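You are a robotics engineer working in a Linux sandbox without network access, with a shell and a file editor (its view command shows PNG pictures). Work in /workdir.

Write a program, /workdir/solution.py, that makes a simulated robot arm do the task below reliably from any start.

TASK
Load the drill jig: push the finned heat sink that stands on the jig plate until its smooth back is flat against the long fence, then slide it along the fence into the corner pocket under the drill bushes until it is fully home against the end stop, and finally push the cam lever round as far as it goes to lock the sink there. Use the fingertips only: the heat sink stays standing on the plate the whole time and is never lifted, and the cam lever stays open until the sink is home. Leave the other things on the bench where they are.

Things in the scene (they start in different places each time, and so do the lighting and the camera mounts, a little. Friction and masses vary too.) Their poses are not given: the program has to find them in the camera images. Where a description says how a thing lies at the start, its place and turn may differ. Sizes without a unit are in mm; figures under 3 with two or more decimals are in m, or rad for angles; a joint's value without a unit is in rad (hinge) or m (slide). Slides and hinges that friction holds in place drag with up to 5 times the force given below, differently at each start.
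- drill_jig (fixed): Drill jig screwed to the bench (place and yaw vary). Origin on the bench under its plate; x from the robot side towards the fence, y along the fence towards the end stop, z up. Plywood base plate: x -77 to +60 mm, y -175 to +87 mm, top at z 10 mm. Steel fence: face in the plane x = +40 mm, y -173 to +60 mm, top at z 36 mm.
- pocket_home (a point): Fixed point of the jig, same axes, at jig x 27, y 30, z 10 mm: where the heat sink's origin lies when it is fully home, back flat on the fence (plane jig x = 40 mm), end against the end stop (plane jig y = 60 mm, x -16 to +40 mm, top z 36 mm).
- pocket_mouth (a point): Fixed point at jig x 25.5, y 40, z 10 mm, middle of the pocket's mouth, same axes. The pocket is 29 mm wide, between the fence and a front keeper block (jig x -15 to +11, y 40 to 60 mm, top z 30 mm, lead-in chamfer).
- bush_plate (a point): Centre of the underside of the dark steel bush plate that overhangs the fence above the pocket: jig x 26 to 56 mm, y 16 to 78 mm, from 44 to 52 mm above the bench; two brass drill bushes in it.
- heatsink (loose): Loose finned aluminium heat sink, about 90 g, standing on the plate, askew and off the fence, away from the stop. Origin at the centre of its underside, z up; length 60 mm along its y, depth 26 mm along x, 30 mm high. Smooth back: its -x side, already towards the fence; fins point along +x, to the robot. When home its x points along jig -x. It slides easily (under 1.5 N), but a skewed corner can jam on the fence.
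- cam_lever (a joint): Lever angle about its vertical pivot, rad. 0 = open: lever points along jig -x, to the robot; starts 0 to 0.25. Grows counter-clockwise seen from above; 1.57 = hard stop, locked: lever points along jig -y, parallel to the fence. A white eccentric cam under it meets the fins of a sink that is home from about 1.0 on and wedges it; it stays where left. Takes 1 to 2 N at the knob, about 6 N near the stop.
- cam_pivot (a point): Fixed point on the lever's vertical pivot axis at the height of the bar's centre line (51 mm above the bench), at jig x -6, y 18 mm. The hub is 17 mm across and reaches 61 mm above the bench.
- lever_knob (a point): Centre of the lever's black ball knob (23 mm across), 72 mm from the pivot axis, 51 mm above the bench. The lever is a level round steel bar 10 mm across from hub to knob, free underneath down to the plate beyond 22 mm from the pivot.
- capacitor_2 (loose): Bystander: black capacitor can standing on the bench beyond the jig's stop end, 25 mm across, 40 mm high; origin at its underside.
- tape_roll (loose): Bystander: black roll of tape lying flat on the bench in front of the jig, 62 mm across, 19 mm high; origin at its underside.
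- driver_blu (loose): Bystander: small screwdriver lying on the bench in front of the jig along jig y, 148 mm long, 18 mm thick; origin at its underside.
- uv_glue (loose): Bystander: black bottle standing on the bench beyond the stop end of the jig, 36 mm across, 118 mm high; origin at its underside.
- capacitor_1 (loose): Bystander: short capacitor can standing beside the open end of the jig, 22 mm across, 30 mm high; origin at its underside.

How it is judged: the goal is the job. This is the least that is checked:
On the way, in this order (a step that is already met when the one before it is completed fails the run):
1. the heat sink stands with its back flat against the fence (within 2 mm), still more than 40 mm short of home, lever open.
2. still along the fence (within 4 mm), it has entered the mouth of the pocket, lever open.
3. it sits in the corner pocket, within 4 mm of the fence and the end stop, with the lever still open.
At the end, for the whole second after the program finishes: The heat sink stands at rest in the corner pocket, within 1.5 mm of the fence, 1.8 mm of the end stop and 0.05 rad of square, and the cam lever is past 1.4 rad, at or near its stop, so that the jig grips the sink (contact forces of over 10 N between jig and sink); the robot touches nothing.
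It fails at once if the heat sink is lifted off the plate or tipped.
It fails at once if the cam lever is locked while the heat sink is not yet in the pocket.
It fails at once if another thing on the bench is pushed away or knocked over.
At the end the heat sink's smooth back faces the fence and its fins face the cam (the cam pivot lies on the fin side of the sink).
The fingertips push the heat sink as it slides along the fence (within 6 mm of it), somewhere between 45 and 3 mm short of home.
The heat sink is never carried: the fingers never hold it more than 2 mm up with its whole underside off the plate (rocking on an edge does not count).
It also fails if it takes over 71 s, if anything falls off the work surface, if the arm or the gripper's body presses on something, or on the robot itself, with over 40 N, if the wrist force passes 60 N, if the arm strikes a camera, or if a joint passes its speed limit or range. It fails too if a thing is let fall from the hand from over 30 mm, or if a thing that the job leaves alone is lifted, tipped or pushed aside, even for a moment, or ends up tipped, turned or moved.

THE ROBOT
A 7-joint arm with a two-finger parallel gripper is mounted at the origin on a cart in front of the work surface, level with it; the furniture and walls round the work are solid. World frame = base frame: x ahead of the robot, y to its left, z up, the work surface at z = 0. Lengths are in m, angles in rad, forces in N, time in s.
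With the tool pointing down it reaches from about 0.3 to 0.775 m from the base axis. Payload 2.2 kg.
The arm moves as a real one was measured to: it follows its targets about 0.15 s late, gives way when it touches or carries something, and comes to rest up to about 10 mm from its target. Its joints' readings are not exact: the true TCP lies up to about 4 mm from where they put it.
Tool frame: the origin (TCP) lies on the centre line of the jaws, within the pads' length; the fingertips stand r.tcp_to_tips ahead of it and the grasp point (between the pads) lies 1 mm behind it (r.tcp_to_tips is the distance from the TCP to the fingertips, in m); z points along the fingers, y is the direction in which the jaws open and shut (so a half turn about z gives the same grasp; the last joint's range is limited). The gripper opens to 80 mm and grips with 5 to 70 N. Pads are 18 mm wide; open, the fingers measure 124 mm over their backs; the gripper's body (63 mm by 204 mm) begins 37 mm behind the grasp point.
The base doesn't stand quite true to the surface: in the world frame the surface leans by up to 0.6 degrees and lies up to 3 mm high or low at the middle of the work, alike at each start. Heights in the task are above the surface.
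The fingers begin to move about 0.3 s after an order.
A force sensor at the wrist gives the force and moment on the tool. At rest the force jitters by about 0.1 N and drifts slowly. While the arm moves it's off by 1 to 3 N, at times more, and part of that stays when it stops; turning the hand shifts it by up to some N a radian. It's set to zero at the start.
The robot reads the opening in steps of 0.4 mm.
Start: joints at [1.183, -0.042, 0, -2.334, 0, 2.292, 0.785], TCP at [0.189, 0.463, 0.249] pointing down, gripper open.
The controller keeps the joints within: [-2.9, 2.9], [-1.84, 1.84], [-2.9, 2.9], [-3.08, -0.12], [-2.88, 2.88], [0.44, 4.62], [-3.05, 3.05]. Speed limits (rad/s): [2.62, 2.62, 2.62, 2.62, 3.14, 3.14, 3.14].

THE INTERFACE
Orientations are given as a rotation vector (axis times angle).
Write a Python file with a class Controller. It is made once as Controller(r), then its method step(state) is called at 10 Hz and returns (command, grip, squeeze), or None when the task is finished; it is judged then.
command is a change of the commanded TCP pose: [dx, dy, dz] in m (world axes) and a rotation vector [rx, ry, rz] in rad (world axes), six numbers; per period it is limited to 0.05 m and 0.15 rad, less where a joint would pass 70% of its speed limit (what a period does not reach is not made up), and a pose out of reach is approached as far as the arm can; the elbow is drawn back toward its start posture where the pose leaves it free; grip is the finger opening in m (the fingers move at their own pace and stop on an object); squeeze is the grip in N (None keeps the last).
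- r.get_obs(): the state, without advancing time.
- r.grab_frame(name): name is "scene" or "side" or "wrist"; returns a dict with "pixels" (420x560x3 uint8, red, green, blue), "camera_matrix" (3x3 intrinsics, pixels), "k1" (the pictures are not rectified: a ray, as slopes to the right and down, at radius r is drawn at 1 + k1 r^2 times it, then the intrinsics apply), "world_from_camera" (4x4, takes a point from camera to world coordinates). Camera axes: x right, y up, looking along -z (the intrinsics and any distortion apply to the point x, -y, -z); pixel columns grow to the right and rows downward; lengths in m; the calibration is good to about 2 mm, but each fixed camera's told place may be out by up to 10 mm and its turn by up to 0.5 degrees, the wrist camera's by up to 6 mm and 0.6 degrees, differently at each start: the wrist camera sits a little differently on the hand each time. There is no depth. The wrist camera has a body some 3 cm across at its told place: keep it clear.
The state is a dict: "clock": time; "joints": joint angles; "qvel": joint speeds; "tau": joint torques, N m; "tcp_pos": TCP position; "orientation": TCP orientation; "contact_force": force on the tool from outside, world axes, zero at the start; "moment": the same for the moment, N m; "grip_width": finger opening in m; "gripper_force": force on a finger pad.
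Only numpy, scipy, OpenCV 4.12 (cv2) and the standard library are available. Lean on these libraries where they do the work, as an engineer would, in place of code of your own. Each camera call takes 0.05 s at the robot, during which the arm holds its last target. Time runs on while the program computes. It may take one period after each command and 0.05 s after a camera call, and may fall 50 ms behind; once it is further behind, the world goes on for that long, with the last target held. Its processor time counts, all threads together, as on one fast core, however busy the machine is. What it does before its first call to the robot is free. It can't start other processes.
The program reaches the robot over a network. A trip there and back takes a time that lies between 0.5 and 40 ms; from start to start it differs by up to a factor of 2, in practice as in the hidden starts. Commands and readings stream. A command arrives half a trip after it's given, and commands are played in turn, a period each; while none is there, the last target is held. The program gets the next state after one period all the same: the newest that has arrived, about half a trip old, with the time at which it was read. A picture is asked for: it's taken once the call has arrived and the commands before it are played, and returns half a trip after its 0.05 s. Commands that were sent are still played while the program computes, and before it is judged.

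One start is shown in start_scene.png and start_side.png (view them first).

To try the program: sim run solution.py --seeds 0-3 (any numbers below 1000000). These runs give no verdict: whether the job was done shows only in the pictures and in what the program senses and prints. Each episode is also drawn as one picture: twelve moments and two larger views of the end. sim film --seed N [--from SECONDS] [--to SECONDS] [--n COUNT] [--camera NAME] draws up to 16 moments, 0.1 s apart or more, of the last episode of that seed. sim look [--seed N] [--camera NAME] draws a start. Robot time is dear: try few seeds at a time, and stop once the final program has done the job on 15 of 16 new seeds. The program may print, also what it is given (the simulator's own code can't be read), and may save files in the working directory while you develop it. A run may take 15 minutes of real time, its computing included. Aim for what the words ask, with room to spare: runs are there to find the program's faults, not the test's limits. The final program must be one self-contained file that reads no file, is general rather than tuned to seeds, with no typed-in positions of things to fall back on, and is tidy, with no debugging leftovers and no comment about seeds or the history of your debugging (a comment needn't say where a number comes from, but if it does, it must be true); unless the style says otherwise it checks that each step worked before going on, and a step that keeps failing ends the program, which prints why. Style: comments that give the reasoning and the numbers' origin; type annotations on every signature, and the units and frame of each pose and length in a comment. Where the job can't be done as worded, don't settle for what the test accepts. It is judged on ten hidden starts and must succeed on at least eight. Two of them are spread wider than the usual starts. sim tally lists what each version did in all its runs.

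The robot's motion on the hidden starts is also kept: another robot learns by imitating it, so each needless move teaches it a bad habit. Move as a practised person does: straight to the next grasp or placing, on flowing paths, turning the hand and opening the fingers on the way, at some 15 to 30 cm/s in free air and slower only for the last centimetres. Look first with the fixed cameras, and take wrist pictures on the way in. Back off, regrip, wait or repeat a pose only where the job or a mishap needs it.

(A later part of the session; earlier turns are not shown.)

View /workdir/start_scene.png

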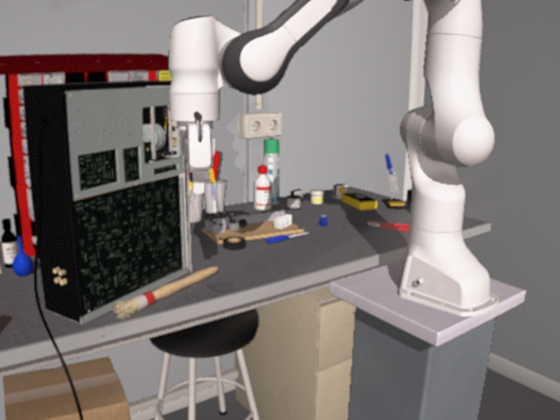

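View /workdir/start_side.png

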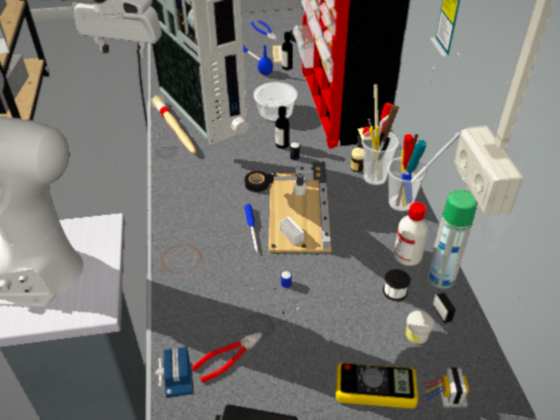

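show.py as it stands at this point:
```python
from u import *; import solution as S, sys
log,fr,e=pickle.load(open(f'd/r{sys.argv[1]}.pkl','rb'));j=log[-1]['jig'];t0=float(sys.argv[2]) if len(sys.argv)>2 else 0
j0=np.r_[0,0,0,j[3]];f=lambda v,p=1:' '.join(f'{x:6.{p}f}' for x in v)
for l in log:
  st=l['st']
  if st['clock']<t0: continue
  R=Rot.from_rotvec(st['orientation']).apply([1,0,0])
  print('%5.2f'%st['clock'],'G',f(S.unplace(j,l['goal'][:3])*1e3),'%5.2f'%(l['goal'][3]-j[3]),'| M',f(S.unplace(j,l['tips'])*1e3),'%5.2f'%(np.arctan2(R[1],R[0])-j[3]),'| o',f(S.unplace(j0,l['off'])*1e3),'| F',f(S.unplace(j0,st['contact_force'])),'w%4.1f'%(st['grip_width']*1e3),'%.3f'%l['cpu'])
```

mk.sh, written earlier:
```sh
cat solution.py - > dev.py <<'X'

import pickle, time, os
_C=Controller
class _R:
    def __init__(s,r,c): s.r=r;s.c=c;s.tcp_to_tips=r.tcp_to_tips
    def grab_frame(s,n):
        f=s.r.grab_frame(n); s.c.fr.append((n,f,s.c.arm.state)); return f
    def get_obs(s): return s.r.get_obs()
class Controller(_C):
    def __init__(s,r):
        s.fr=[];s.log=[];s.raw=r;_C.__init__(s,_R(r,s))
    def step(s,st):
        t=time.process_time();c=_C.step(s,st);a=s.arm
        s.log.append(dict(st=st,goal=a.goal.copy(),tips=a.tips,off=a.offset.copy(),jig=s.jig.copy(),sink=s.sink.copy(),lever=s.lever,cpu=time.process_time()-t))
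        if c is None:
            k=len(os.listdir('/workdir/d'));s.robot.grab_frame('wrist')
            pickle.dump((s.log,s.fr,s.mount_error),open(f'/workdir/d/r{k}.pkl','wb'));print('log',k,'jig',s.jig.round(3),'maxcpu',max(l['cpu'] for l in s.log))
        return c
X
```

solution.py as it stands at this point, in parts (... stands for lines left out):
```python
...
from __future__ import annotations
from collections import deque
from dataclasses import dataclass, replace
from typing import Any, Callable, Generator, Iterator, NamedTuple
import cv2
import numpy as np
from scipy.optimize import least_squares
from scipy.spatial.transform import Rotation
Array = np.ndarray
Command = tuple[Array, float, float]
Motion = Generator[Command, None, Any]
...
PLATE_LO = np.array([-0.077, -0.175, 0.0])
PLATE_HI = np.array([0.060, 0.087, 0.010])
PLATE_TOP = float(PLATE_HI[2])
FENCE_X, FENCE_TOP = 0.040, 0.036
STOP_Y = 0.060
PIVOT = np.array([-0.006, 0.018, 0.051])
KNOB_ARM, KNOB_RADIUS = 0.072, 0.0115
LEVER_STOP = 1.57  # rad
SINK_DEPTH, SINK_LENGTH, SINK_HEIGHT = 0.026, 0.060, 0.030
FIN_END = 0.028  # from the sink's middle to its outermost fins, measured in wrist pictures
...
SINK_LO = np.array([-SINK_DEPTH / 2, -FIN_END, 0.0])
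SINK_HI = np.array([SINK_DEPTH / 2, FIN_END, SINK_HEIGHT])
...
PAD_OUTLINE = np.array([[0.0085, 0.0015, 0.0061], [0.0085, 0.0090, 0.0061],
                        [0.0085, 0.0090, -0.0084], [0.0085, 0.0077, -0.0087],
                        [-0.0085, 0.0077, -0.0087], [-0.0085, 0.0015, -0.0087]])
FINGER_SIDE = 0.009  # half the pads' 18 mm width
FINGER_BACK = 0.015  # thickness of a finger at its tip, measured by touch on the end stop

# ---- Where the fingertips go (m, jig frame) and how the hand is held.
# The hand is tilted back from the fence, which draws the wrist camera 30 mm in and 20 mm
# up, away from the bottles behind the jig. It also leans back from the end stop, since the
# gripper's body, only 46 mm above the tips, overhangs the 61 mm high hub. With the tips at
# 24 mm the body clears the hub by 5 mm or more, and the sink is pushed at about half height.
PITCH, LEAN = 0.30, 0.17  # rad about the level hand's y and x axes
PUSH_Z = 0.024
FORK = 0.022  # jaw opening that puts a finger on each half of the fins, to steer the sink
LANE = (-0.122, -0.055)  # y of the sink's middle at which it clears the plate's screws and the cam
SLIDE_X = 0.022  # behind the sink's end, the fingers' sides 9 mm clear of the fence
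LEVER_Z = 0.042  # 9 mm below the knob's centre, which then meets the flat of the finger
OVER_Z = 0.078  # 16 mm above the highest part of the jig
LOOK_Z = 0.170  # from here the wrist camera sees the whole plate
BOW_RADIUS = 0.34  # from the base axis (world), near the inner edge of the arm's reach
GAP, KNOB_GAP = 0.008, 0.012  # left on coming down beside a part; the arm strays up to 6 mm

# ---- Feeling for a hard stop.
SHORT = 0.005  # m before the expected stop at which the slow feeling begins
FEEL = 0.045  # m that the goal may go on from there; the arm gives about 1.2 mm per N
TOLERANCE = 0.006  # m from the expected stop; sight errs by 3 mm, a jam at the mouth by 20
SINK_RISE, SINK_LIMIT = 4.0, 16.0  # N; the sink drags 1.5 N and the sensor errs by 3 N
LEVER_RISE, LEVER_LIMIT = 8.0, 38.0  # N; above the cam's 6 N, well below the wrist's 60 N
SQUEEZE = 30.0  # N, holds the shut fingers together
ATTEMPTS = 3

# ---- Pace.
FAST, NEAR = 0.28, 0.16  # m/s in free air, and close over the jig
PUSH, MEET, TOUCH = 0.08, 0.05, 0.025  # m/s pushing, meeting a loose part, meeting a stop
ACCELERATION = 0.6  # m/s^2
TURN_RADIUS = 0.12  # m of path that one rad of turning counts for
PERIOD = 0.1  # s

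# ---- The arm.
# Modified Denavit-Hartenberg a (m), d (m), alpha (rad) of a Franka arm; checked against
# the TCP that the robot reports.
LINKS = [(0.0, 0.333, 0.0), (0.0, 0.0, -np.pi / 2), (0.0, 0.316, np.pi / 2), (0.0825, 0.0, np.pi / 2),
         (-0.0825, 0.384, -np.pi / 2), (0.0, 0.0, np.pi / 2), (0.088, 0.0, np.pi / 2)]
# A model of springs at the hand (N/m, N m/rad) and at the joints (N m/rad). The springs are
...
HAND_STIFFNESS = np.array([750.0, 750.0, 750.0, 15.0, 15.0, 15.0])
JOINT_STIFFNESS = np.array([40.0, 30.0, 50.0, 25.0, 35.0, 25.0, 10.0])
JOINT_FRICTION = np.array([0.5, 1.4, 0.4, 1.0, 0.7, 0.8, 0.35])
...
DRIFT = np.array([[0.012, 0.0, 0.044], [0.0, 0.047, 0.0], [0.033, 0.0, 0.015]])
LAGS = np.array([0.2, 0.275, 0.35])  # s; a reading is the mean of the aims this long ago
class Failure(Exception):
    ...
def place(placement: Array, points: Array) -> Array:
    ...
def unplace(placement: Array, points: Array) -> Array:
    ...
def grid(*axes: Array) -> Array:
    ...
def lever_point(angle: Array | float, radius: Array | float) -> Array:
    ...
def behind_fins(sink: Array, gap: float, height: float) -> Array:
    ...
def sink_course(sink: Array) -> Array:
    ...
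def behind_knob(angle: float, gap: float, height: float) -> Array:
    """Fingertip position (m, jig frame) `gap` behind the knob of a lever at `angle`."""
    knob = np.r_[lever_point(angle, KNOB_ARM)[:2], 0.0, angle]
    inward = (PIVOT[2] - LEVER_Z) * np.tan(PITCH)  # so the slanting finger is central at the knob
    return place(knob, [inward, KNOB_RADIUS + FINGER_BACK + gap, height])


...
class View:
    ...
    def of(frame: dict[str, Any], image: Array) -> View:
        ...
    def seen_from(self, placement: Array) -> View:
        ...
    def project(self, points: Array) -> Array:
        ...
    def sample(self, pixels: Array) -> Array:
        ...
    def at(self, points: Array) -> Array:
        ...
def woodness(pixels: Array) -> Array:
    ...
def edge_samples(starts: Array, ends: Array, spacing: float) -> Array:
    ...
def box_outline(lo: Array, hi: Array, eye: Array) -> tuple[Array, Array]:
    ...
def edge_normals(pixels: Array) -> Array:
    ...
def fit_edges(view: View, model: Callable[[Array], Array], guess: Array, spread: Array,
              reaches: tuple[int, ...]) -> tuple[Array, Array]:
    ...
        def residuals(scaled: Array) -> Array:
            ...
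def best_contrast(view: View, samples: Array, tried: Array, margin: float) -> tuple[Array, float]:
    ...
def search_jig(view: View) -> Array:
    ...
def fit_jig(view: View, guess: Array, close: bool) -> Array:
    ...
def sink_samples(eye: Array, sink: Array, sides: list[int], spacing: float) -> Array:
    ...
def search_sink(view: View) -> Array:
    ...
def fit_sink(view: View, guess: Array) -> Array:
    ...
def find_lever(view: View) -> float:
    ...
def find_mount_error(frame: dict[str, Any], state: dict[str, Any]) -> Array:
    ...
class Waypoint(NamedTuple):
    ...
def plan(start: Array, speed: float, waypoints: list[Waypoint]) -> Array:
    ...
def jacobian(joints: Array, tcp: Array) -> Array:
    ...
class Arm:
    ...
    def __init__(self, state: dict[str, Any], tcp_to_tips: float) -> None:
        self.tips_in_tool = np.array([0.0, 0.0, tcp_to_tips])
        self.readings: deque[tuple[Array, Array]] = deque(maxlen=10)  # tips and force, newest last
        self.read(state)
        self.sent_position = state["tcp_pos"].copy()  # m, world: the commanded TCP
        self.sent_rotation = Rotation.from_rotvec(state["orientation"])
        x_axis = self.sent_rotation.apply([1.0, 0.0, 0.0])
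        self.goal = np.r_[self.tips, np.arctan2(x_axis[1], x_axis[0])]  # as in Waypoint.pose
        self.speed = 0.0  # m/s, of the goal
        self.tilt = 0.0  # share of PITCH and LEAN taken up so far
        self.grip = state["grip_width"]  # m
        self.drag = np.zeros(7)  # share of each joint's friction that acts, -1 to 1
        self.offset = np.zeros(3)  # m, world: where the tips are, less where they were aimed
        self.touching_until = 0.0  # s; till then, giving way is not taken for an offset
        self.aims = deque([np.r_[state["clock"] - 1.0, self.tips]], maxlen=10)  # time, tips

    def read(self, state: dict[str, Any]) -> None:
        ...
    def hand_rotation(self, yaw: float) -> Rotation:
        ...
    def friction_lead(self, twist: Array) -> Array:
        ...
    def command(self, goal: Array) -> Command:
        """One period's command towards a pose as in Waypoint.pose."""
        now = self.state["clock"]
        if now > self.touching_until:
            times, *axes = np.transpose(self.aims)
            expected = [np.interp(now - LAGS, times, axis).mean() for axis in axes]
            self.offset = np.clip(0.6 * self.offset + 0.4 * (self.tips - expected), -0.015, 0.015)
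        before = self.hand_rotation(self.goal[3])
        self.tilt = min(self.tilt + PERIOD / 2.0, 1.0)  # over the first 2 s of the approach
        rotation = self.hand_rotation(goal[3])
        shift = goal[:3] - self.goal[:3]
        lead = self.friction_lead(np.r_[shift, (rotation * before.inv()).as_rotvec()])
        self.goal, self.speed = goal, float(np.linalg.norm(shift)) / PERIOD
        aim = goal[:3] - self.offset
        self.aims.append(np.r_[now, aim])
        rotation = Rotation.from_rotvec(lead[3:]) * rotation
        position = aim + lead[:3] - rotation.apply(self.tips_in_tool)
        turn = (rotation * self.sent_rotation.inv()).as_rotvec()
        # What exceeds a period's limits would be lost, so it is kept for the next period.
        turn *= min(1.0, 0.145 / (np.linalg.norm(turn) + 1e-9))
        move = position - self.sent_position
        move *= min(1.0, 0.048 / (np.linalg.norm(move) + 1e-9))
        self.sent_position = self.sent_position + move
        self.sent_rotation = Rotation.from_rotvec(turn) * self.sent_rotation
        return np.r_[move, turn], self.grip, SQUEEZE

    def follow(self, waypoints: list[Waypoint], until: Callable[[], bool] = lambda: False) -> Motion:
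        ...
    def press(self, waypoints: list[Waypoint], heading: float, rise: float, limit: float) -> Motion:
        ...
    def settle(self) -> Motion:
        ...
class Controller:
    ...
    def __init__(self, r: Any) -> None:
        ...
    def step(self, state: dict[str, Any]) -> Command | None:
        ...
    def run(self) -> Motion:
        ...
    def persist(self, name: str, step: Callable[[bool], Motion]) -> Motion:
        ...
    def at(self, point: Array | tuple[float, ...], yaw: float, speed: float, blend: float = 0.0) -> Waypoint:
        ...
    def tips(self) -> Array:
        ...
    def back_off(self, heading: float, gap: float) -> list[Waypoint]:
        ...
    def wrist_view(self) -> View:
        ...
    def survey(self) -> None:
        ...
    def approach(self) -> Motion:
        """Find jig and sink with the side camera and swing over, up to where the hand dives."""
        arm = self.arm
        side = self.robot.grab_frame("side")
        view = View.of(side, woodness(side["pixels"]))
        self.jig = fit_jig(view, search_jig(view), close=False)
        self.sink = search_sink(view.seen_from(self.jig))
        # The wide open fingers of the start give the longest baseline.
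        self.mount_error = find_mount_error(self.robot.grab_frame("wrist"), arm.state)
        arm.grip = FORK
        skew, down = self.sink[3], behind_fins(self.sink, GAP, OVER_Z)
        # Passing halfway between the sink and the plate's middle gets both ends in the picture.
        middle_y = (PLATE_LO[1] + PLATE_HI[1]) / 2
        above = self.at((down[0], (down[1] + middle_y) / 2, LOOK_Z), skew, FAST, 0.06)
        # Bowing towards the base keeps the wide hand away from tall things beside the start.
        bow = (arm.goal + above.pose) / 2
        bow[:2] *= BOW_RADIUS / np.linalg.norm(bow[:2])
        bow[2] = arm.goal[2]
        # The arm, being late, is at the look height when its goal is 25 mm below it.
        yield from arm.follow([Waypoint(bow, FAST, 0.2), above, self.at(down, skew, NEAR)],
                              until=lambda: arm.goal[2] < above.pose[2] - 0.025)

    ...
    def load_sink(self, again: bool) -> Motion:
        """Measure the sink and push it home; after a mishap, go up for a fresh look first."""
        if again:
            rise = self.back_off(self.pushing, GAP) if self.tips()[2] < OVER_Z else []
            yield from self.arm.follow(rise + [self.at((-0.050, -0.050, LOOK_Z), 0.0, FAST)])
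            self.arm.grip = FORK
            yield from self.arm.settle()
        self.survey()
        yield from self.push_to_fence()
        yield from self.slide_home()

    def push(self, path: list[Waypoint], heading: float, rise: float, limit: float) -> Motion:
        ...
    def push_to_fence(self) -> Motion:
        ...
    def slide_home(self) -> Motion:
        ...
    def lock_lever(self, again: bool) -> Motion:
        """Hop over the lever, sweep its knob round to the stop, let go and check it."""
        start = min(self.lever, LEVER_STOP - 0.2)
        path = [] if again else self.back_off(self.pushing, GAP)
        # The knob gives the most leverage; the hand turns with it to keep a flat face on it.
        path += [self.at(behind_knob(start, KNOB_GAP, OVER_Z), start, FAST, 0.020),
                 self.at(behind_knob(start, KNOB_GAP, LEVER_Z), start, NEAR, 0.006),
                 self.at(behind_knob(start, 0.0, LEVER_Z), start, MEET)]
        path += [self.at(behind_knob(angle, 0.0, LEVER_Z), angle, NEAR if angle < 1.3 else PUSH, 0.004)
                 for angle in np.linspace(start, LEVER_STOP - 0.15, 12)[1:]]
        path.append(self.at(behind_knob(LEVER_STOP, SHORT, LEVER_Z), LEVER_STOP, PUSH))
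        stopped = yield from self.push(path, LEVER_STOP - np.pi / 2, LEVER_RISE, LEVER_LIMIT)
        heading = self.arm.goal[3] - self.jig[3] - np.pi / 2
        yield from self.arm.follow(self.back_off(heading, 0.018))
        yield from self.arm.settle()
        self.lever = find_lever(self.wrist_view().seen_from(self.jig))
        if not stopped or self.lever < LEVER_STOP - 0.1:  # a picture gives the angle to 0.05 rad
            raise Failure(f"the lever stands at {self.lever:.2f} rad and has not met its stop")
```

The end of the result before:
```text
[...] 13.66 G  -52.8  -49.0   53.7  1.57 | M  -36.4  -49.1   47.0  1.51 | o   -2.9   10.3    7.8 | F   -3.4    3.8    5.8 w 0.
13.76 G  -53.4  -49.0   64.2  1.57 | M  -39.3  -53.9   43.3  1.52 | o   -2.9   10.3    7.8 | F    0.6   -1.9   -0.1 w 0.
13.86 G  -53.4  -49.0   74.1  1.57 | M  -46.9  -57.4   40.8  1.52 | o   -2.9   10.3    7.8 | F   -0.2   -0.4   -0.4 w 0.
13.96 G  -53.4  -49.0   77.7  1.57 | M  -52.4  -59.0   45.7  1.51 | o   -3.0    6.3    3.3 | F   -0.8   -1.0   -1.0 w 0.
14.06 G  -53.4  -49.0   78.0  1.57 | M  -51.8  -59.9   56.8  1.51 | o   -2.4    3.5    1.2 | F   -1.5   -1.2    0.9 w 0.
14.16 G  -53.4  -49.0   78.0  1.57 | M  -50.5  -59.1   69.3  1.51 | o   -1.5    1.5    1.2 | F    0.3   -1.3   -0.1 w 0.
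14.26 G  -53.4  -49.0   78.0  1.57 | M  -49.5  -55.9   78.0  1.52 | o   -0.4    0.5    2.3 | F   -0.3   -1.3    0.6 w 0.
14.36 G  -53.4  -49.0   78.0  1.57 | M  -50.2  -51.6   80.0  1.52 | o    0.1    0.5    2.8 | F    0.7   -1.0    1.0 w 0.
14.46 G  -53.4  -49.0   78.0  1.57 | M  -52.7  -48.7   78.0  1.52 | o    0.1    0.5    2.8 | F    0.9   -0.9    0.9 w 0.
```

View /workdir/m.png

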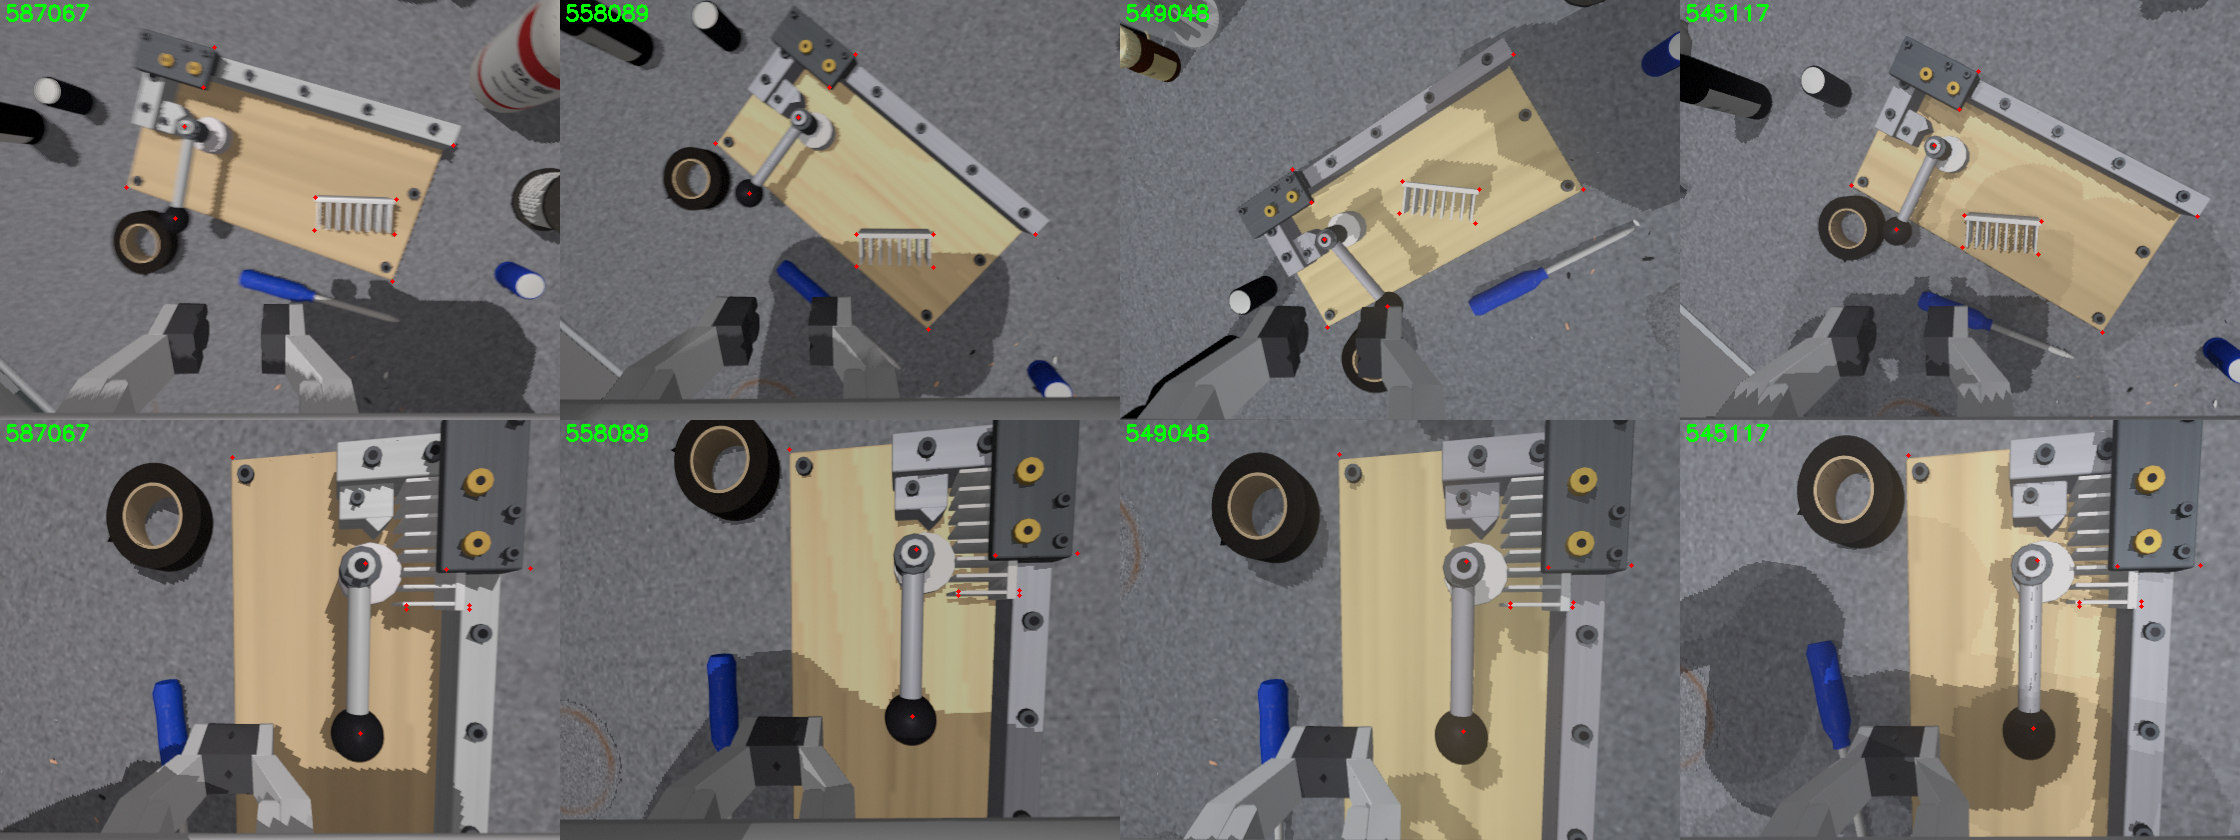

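```bash
cd /workdir; python3 show.py 558089 4.7 | head -16 | cut -c1-120; python3 show.py 545117 4.3 | head -16 | cut -c1-120
```

```text
 4.77 G  -33.2  -92.3   24.0  0.01 | M  -39.5  -95.2   26.7  0.15 | o   -1.4    3.5   -5.4 | F   -0.2   -0.7    0.3 w21.
 4.87 G  -27.7  -92.0   24.0  0.00 | M  -38.0  -93.2   28.2  0.09 | o   -1.7    3.9   -4.2 | F    0.3   -2.5   -0.3 w21.
 4.97 G  -19.8  -92.0   24.0  0.00 | M  -36.4  -91.7   28.9  0.03 | o   -2.1    4.2   -3.0 | F   -0.2   -1.4   -0.1 w21.
 5.07 G  -11.8  -92.0   24.0  0.00 | M  -33.2  -90.6   28.3 -0.01 | o   -2.6    4.7   -2.1 | F   -1.0   -1.5    0.4 w21.
 5.17 G   -3.8  -92.0   24.0  0.00 | M  -26.8  -91.4   27.3 -0.03 | o   -2.9    4.7   -1.5 | F    0.0   -1.5    0.1 w21.
 5.27 G    2.0  -92.0   24.0  0.00 | M  -17.7  -94.6   26.3 -0.04 | o   -2.6    3.5   -1.1 | F   -0.1   -1.5    1.5 w21.
 5.37 G    4.6  -92.0   24.0  0.00 | M   -8.4  -96.9   25.2 -0.04 | o   -2.0    2.0   -1.0 | F    0.2   -2.5    0.3 w21.
 5.47 G    7.1  -92.0   24.0  0.00 | M   -0.6  -96.8   24.2 -0.04 | o   -2.0    2.0   -1.0 | F    0.9   -2.9    1.0 w21.
 5.57 G    9.6  -92.0   24.0  0.00 | M    4.2  -95.1   23.6 -0.05 | o   -2.0    2.0   -1.0 | F   -0.2   -1.4    1.1 w21.
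 5.67 G   12.1  -92.0   24.0  0.00 | M    6.3  -93.6   23.2 -0.05 | o   -2.0    2.0   -1.0 | F   -4.6   -3.1    3.0 w21.
 5.77 G   14.6  -92.0   24.0  0.00 | M    6.6  -93.8   22.9 -0.05 | o   -2.0    2.0   -1.0 | F  -10.4   -2.1    7.9 w21.
 5.87 G    3.7  -93.8   23.1  0.00 | M    6.8  -93.8   22.7 -0.05 | o   -2.0    2.0   -1.0 | F  -15.2   -2.6   13.8 w21.
 5.97 G   -2.4  -96.2   23.9  0.00 | M    6.7  -93.8   22.8 -0.05 | o   -2.0    2.0   -1.0 | F  -13.4   -3.4   13.2 w21.
 6.07 G   -3.2 -103.9   24.0  0.00 | M    5.4  -93.9   23.1 -0.05 | o   -2.0    2.0   -1.0 | F    1.3   -1.3    0.5 w21.
 6.17 G   -3.2 -117.0   24.0  0.00 | M    1.2  -95.0   22.7 -0.05 | o   -2.0    2.0   -1.0 | F    1.1   -2.2   -0.2 w21.
 6.27 G   -3.2 -131.5   24.0  0.00 | M   -3.2  -97.8   22.2 -0.05 | o   -2.0    2.0   -1.0 | F   -0.3   -1.2    0.4 w16.
 4.36 G  -33.5  -53.8   24.0  0.00 | M  -49.0  -53.9   26.2  0.03 | o   -1.5    4.2   -2.0 | F    0.1   -0.4   -0.1 w21.
 4.46 G  -25.5  -54.1   24.0  0.00 | M  -45.4  -52.7   26.0 -0.01 | o   -1.6    4.6   -1.6 | F   -0.2    0.2   -0.8 w21.
 4.56 G  -17.5  -54.4   24.0  0.00 | M  -39.1  -52.9   25.5 -0.03 | o   -1.6    4.7   -1.3 | F    0.1    1.1    0.6 w21.
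 4.66 G   -9.5  -54.7   24.0  0.00 | M  -30.8  -56.2   25.2 -0.04 | o   -1.3    3.6   -1.1 | F    0.9   -0.4    0.2 w21.
 4.76 G   -1.6  -54.9   24.0  0.00 | M  -22.2  -58.7   24.8 -0.04 | o   -0.9    2.2   -0.9 | F    0.6   -0.4   -0.3 w21.
 4.86 G    2.8  -55.0   24.0  0.00 | M  -14.0  -58.9   24.3 -0.04 | o   -0.6    1.2   -1.0 | F    0.6   -0.5    1.2 w21.
 4.96 G    5.4  -55.0   24.0  0.00 | M   -6.4  -57.5   23.9 -0.04 | o   -0.6    1.2   -1.0 | F   -0.8    0.5   -0.1 w21.
 5.06 G    7.9  -55.0   24.0  0.00 | M   -0.1  -55.9   23.7 -0.05 | o   -0.6    1.2   -1.0 | F    0.3    0.2    0.5 w21.
 5.16 G   10.4  -55.0   24.0  0.00 | M    3.9  -55.2   23.8 -0.05 | o   -0.6    1.2   -1.0 | F    0.5   -0.8   -0.1 w21.
 5.26 G   12.9  -55.0   24.0  0.00 | M    5.4  -55.1   23.6 -0.05 | o   -0.6    1.2   -1.0 | F   -3.1   -0.2    1.5 w21.
 5.36 G   15.4  -55.0   24.0  0.00 | M    5.9  -55.5   23.4 -0.05 | o   -0.6    1.2   -1.0 | F   -9.3   -0.2    5.2 w21.
 5.46 G    2.9  -55.5   23.4  0.00 | M    6.0  -55.5   23.2 -0.05 | o   -0.6    1.2   -1.0 | F  -15.8    1.0   14.1 w21.
 5.56 G   -3.2  -58.0   23.9  0.00 | M    5.9  -55.4   23.2 -0.05 | o   -0.6    1.2   -1.0 | F  -12.1   -1.4   11.1 w21.
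 5.66 G   -4.0  -65.8   24.0  0.00 | M    4.6  -55.7   23.2 -0.05 | o   -0.6    1.2   -1.0 | F    1.0   -0.3    0.1 w21.
 5.76 G   -4.0  -78.8   24.0  0.00 | M   -0.4  -56.2   22.2 -0.05 | o   -0.6    1.2   -1.0 | F    0.2    0.5    0.0 w21.
 5.86 G   -4.0  -93.6   24.0  0.00 | M   -5.0  -59.3   22.0 -0.05 | o   -0.6    1.2   -1.0 | F   -0.5    0.3   -0.1 w15.
Exception ignored on flushing sys.stdout:
BrokenPipeError: [Errno 32] Broken pipe
Exception ignored on flushing sys.stdout:
BrokenPipeError: [Errno 32] Broken pipe
```

```bash
cd /workdir; python3 - <<'E'
s=open('solution.py').read()
def rep(a,b):
    global s
    assert a in s,a
    s=s.replace(a,b)
rep("SINK_LIMIT = 4.0, 16.0","SINK_LIMIT = 4.0, 10.0")
rep("        self.tilt = 0.0  # share of PITCH and LEAN taken up so far\n","        self.tilt, self.tilt_goal = 0.0, 0.0  # shares of PITCH and LEAN\n")
rep("self.tilt = min(self.tilt + PERIOD / 2.0, 1.0)  # over the first 2 s of the approach","self.tilt += np.clip(self.tilt_goal - self.tilt, -PERIOD / TILT_TIME, PERIOD / TILT_TIME)")
rep("PERIOD = 0.1  # s\n","TILT_TIME = 1.3  # s to tilt or right the hand: as long as the hop over the lever\nPERIOD = 0.1  # s\n")
rep('''    inward = (PIVOT[2] - LEVER_Z) * np.tan(PITCH)  # so the slanting finger is central at the knob
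    return place(knob, [inward, KNOB_RADIUS''','''    return place(knob, [0.0, KNOB_RADIUS''')
rep("        arm.grip = FORK\n        skew","        arm.grip, arm.tilt_goal = FORK, 1.0\n        skew")
rep("        start = min(self.lever, LEVER_STOP - 0.2)\n","        self.arm.tilt_goal = 0.0  # a slanting finger would bear down on the knob\n        start = min(self.lever, LEVER_STOP - 0.2)\n")
rep("        if now > self.touching_until:\n","        # Giving way to a contact is no offset: making up for it would press ever harder.\n        if now > self.touching_until and np.linalg.norm(self.state[\"contact_force\"]) < FREE_FORCE:\n")
rep("self.touching_until = 0.0  # s; till then, giving way is not taken for an offset","self.touching_until = 0.0  # s; till then the tips may be on a hard stop")
rep("SQUEEZE = 30.0","FREE_FORCE = 6.0  # N; more than the sensor shows in free air\nSQUEEZE = 30.0")
rep("# The hand is tilted back from the fence,","# For the sink the hand is tilted back from the fence,")
rep('''which draws the wrist camera 30 mm in and 20 mm
# up, away from the bottles behind the jig. It also leans back from the end stop, since the
# gripper's body, only 46 mm above the tips, overhangs the 61 mm high hub. With the tips at
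# 24 mm the body clears the hub by 5 mm or more, and the sink is pushed at about half height.''','''which draws the wrist camera 30 mm in
# and 20 mm up, away from the bottles behind the jig. It also leans back from the end stop, as
# the gripper's body, only 46 mm above the tips, overhangs the 61 mm high hub. With the tips at
# 24 mm the body clears the hub by about 5 mm, and the sink is pushed at about half height.''')
open('solution.py','w').write(s)
E
sh mk.sh; for s in 59 50; do sim run dev.py --seeds $s; done; python3 show.py 587067 9.2 | cut -c1-120
```

```text
seed 59: ran (15.75 s, 0.07 s of it while the program computed)
  peaks (forces smoothed over 0.04 s; joint_speed as a share of its limit): {'wrist_N': 18.58, 'joint_speed': 0.38}
  printed:
    stop True [ 1.6 -1.8 -1.1] [-10.6  -1.7   8.8]
    stop True [-0.2  0.8 -0.1] [-2.8 -8.4  3.8]
    stop True [ 0.  -3.   1.7] [-16.2   1.8   6.9]
    Done: the heat sink is home and the cam lever is locked.
    log 558089 jig [ 0.558  0.089 -0.002 -0.091] maxcpu 0.20529767300000007
seed 59 drawn, picture: /workdir/pics/film_22_59.png
1 run
seed 50: ran (16.07 s)
  peaks (forces smoothed over 0.04 s; joint_speed as a share of its limit): {'wrist_N': 19.12, 'joint_speed': 0.37}
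  printed:
    stop True [ 1.4  0.1 -0.5] [-7.1 -0.3  3.8]
    stop True [-1.5  1.8 -0. ] [ 0.9 -3.7  0.2]
    stop True [-0.  -0.2  4. ] [-16.7  -3.5   7.4]
    Done: the heat sink is home and the cam lever is locked.
    log 587067 jig [ 0.588  0.067 -0.001  0.373] maxcpu 0.07123568499999999
seed 50 drawn, picture: /workdir/pics/film_23_50.png
1 run
 9.26 G   20.5  -14.3   24.0  0.00 | M   20.5  -11.2   24.0 -0.06 | o   -1.3    2.7   -1.0 | F   -0.5   -3.7    0.2 w 0.
 9.36 G   20.5  -19.1   27.2  0.00 | M   20.1  -11.0   24.0 -0.06 | o   -1.3    2.7   -1.0 | F   -1.8   -5.0    0.1 w 0.
 9.46 G   20.5  -19.2   35.4  0.00 | M   20.7  -12.2   24.5 -0.05 | o   -1.3    2.7   -1.0 | F   -0.1    1.3   -0.9 w 0.
 9.56 G   20.5  -19.2   49.2  0.00 | M   22.5  -16.3   26.1 -0.04 | o   -1.3    2.7   -1.0 | F    1.2    0.6    0.2 w 0.
 9.66 G   19.2  -18.4   64.0  0.00 | M   22.9  -20.7   29.5 -0.04 | o   -1.3    2.7   -1.0 | F    1.9   -1.1   -0.2 w 0.
 9.76 G   11.7  -13.3   75.0  0.01 | M   22.4  -21.5   37.9 -0.03 | o   -0.6    1.8   -1.8 | F    1.1    1.4   -0.9 w 0.
 9.86 G    0.0   -5.5   78.0  0.02 | M   22.8  -19.2   52.5 -0.02 | o    0.3    2.0   -1.7 | F    1.4   -0.3    0.7 w 0.
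 9.96 G  -14.5    4.2   78.0  0.03 | M   20.5  -15.0   69.7 -0.01 | o    1.4    2.7   -0.1 | F    1.7    0.0    0.1 w 0.
10.06 G  -33.8   17.1   78.0  0.05 | M   12.7   -9.4   82.6  0.00 | o    2.6    3.0    2.6 | F    1.5    0.1   -0.0 w 0.
10.16 G  -52.3   29.6   78.0  0.07 | M   -0.7   -2.4   85.9  0.02 | o    3.1    2.8    4.5 | F    0.7    0.3    0.3 w 0.
10.26 G  -66.0   38.7   78.0  0.08 | M  -20.7    8.4   80.7  0.03 | o    2.3    2.9    4.1 | F   -0.2    0.7   -1.8 w 0.
10.36 G  -75.9   45.4   75.3  0.09 | M  -41.5   20.9   75.3  0.05 | o    1.2    3.2    2.5 | F    1.0   -0.4   -0.8 w 0.
10.46 G  -81.1   48.9   65.1  0.10 | M  -58.7   32.9   73.1  0.07 | o    0.3    3.7    1.1 | F    1.3    0.8   -1.5 w 0.
10.56 G  -81.5   49.1   52.8  0.10 | M  -70.9   42.0   73.6  0.09 | o   -0.3    4.3    0.8 | F   -0.1    0.9    0.6 w 0.
10.66 G  -81.4   48.5   44.7  0.10 | M  -77.4   47.2   71.0  0.09 | o   -0.2    4.5    1.2 | F    0.9    0.5    1.4 w 0.
10.76 G  -80.9   42.9   42.0  0.10 | M  -80.5   49.4   63.3  0.10 | o   -0.0    4.6    1.8 | F   -0.2    2.0    1.9 w 0.
10.86 G  -80.4   37.9   42.0  0.10 | M  -82.3   48.4   51.7  0.10 | o   -0.4    4.3    1.6 | F    1.2    0.2    1.0 w 0.
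10.96 G  -81.0   33.7   42.0  0.15 | M  -82.8   45.7   41.2  0.09 | o   -0.9    4.2    0.0 | F    0.3    0.7   -0.6 w 0.
11.06 G  -82.1   26.8   42.0  0.24 | M  -82.3   41.0   36.1  0.09 | o   -1.3    4.0   -1.9 | F    0.3    0.1   -2.1 w 0.
11.16 G  -82.7   18.2   42.0  0.35 | M  -80.8   36.2   36.4  0.11 | o   -1.1    3.8   -3.0 | F   -2.4    3.0   -1.0 w 0.
11.26 G  -82.2    9.6   42.0  0.46 | M  -81.8   33.0   36.3  0.17 | o   -1.2    4.5   -4.3 | F   -4.8    3.2    1.5 w 0.
11.36 G  -80.8    1.1   42.0  0.58 | M  -83.0   27.4   36.6  0.26 | o   -1.5    5.5   -5.5 | F   -1.4    3.1   -3.8 w 0.
11.46 G  -78.4   -7.2   42.0  0.69 | M  -82.7   18.5   38.2  0.36 | o   -1.5    5.9   -6.1 | F   -0.3    2.3   -2.1 w 0.
11.56 G  -75.1  -15.1   42.0  0.80 | M  -81.3    7.8   40.9  0.47 | o   -1.3    5.6   -6.0 | F   -0.2    3.7   -3.2 w 0.
11.66 G  -70.9  -22.7   42.0  0.91 | M  -79.6   -2.0   43.7  0.58 | o   -1.2    5.2   -5.1 | F   -0.5    2.6   -2.2 w 0.
11.76 G  -66.0  -29.7   42.0  1.02 | M  -77.4  -10.2   45.2  0.69 | o   -1.3    5.0   -4.2 | F   -0.6    3.6   -1.3 w 0.
11.86 G  -60.4  -35.9   42.0  1.13 | M  -74.5  -17.2   45.1  0.80 | o   -1.5    5.1   -3.5 | F   -3.3    1.3    1.1 w 0.
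11.96 G  -56.1  -39.9   42.0  1.21 | M  -70.3  -24.4   45.2  0.92 | o   -1.7    5.1   -2.8 | F   -1.2    2.7    1.3 w 0.
12.06 G  -52.8  -42.6   42.0  1.27 | M  -65.1  -31.4   45.2  1.03 | o   -1.8    5.0   -2.0 | F   -2.9    2.1    0.6 w 0.
12.16 G  -49.3  -45.2   42.0  1.32 | M  -59.5  -37.1   45.1  1.12 | o   -1.7    4.8   -1.3 | F   -1.2    1.5    2.0 w 0.
12.26 G  -45.7  -47.5   42.0  1.38 | M  -55.3  -41.0   45.1  1.20 | o   -1.7    4.8   -1.3 | F   -4.6    3.7    2.8 w 0.
12.36 G  -42.5  -49.7   42.0  1.44 | M  -52.7  -43.3   45.2  1.26 | o   -1.7    4.8   -1.3 | F   -4.4    3.1    4.5 w 0.
12.46 G  -40.2  -51.7   42.0  1.50 | M  -50.7  -45.3   45.2  1.32 | o   -1.7    4.8   -1.3 | F   -5.3    3.6    3.6 w 0.
12.56 G  -37.9  -53.6   42.0  1.56 | M  -48.5  -47.2   45.3  1.38 | o   -1.7    4.8   -1.3 | F   -6.7    4.6    5.3 w 0.
12.66 G  -34.7  -54.0   42.0  1.57 | M  -46.3  -49.0   45.4  1.44 | o   -1.7    4.8   -1.3 | F   -6.4    4.0    4.3 w 0.
12.76 G  -32.2  -54.0   42.0  1.57 | M  -44.3  -50.7   45.4  1.50 | o   -1.7    4.8   -1.3 | F   -5.1    4.6    3.6 w 0.
12.86 G  -29.7  -54.0   42.0  1.57 | M  -41.9  -52.0   45.4  1.54 | o   -1.7    4.8   -1.3 | F   -7.8    3.6    4.0 w 0.
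12.96 G  -27.2  -54.0   42.0  1.57 | M  -39.9  -52.8   45.4  1.56 | o   -1.7    4.8   -1.3 | F   -7.6    3.9    4.6 w 0.
13.06 G  -24.7  -54.0   42.0  1.57 | M  -38.0  -53.2   45.4  1.56 | o   -1.7    4.8   -1.3 | F   -8.5    2.3    4.6 w 0.
13.16 G  -22.2  -54.0   42.0  1.57 | M  -35.9  -53.5   45.5  1.56 | o   -1.7    4.8   -1.3 | F   -7.8    1.5    4.2 w 0.
13.26 G  -19.7  -54.0   42.0  1.57 | M  -33.6  -54.0   45.5  1.56 | o   -1.7    4.8   -1.3 | F   -8.8    1.5    3.8 w 0.
13.36 G  -17.2  -54.0   42.0  1.57 | M  -32.7  -54.0   45.6  1.56 | o   -1.7    4.8   -1.3 | F  -11.1    2.0    5.3 w 0.
13.46 G  -14.7  -54.0   42.0  1.57 | M  -32.7  -54.1   45.8  1.56 | o   -1.7    4.8   -1.3 | F  -13.2    1.8    6.4 w 0.
13.56 G  -12.2  -54.0   42.0  1.57 | M  -32.6  -54.1   45.9  1.57 | o   -1.7    4.8   -1.3 | F  -14.7    2.8    7.2 w 0.
13.66 G  -35.7  -54.1   46.0  1.57 | M  -32.6  -54.2   46.0  1.57 | o   -1.7    4.8   -1.3 | F  -16.9    2.8    7.4 w 0.
13.76 G  -43.5  -54.1   46.4  1.57 | M  -32.6  -54.2   46.0  1.57 | o   -1.7    4.8   -1.3 | F  -16.2    3.0    7.3 w 0.
13.86 G  -50.1  -54.1   52.7  1.57 | M  -33.6  -54.2   46.0  1.56 | o   -1.7    4.8   -1.3 | F    0.2    0.2    0.4 w 0.
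13.96 G  -50.6  -54.1   63.1  1.57 | M  -36.9  -55.7   46.1  1.57 | o   -1.7    4.8   -1.3 | F    0.4   -0.7   -0.2 w 0.
14.06 G  -50.6  -54.1   73.5  1.57 | M  -44.4  -56.9   47.6  1.57 | o   -1.7    4.8   -1.3 | F   -1.4   -1.0    0.1 w 0.
14.16 G  -50.6  -54.1   77.6  1.57 | M  -49.6  -58.2   54.6  1.57 | o   -1.9    3.1   -1.8 | F   -0.4   -1.1   -1.5 w 0.
14.26 G  -50.6  -54.1   78.0  1.57 | M  -49.8  -59.5   66.3  1.57 | o   -1.5    1.7   -1.4 | F   -0.6   -1.2   -0.6 w 0.
14.36 G  -50.6  -54.1   78.0  1.57 | M  -49.2  -59.8   77.4  1.57 | o   -1.1    0.4    0.1 | F    0.8   -1.7    1.2 w 0.
14.46 G  -50.6  -54.1   78.0  1.57 | M  -49.1  -58.8   82.9  1.57 | o   -0.7   -0.5    1.8 | F    0.8   -1.6    1.7 w 0.
14.56 G  -50.6  -54.1   78.0  1.57 | M  -50.2  -56.6   82.2  1.57 | o   -0.9   -0.7    2.4 | F    0.4   -0.4    0.3 w 0.
14.66 G  -50.6  -54.1   78.0  1.57 | M  -52.2  -54.0   80.2  1.57 | o   -0.9   -0.7    2.4 | F   -0.4   -0.8   -0.2 w 0.
```

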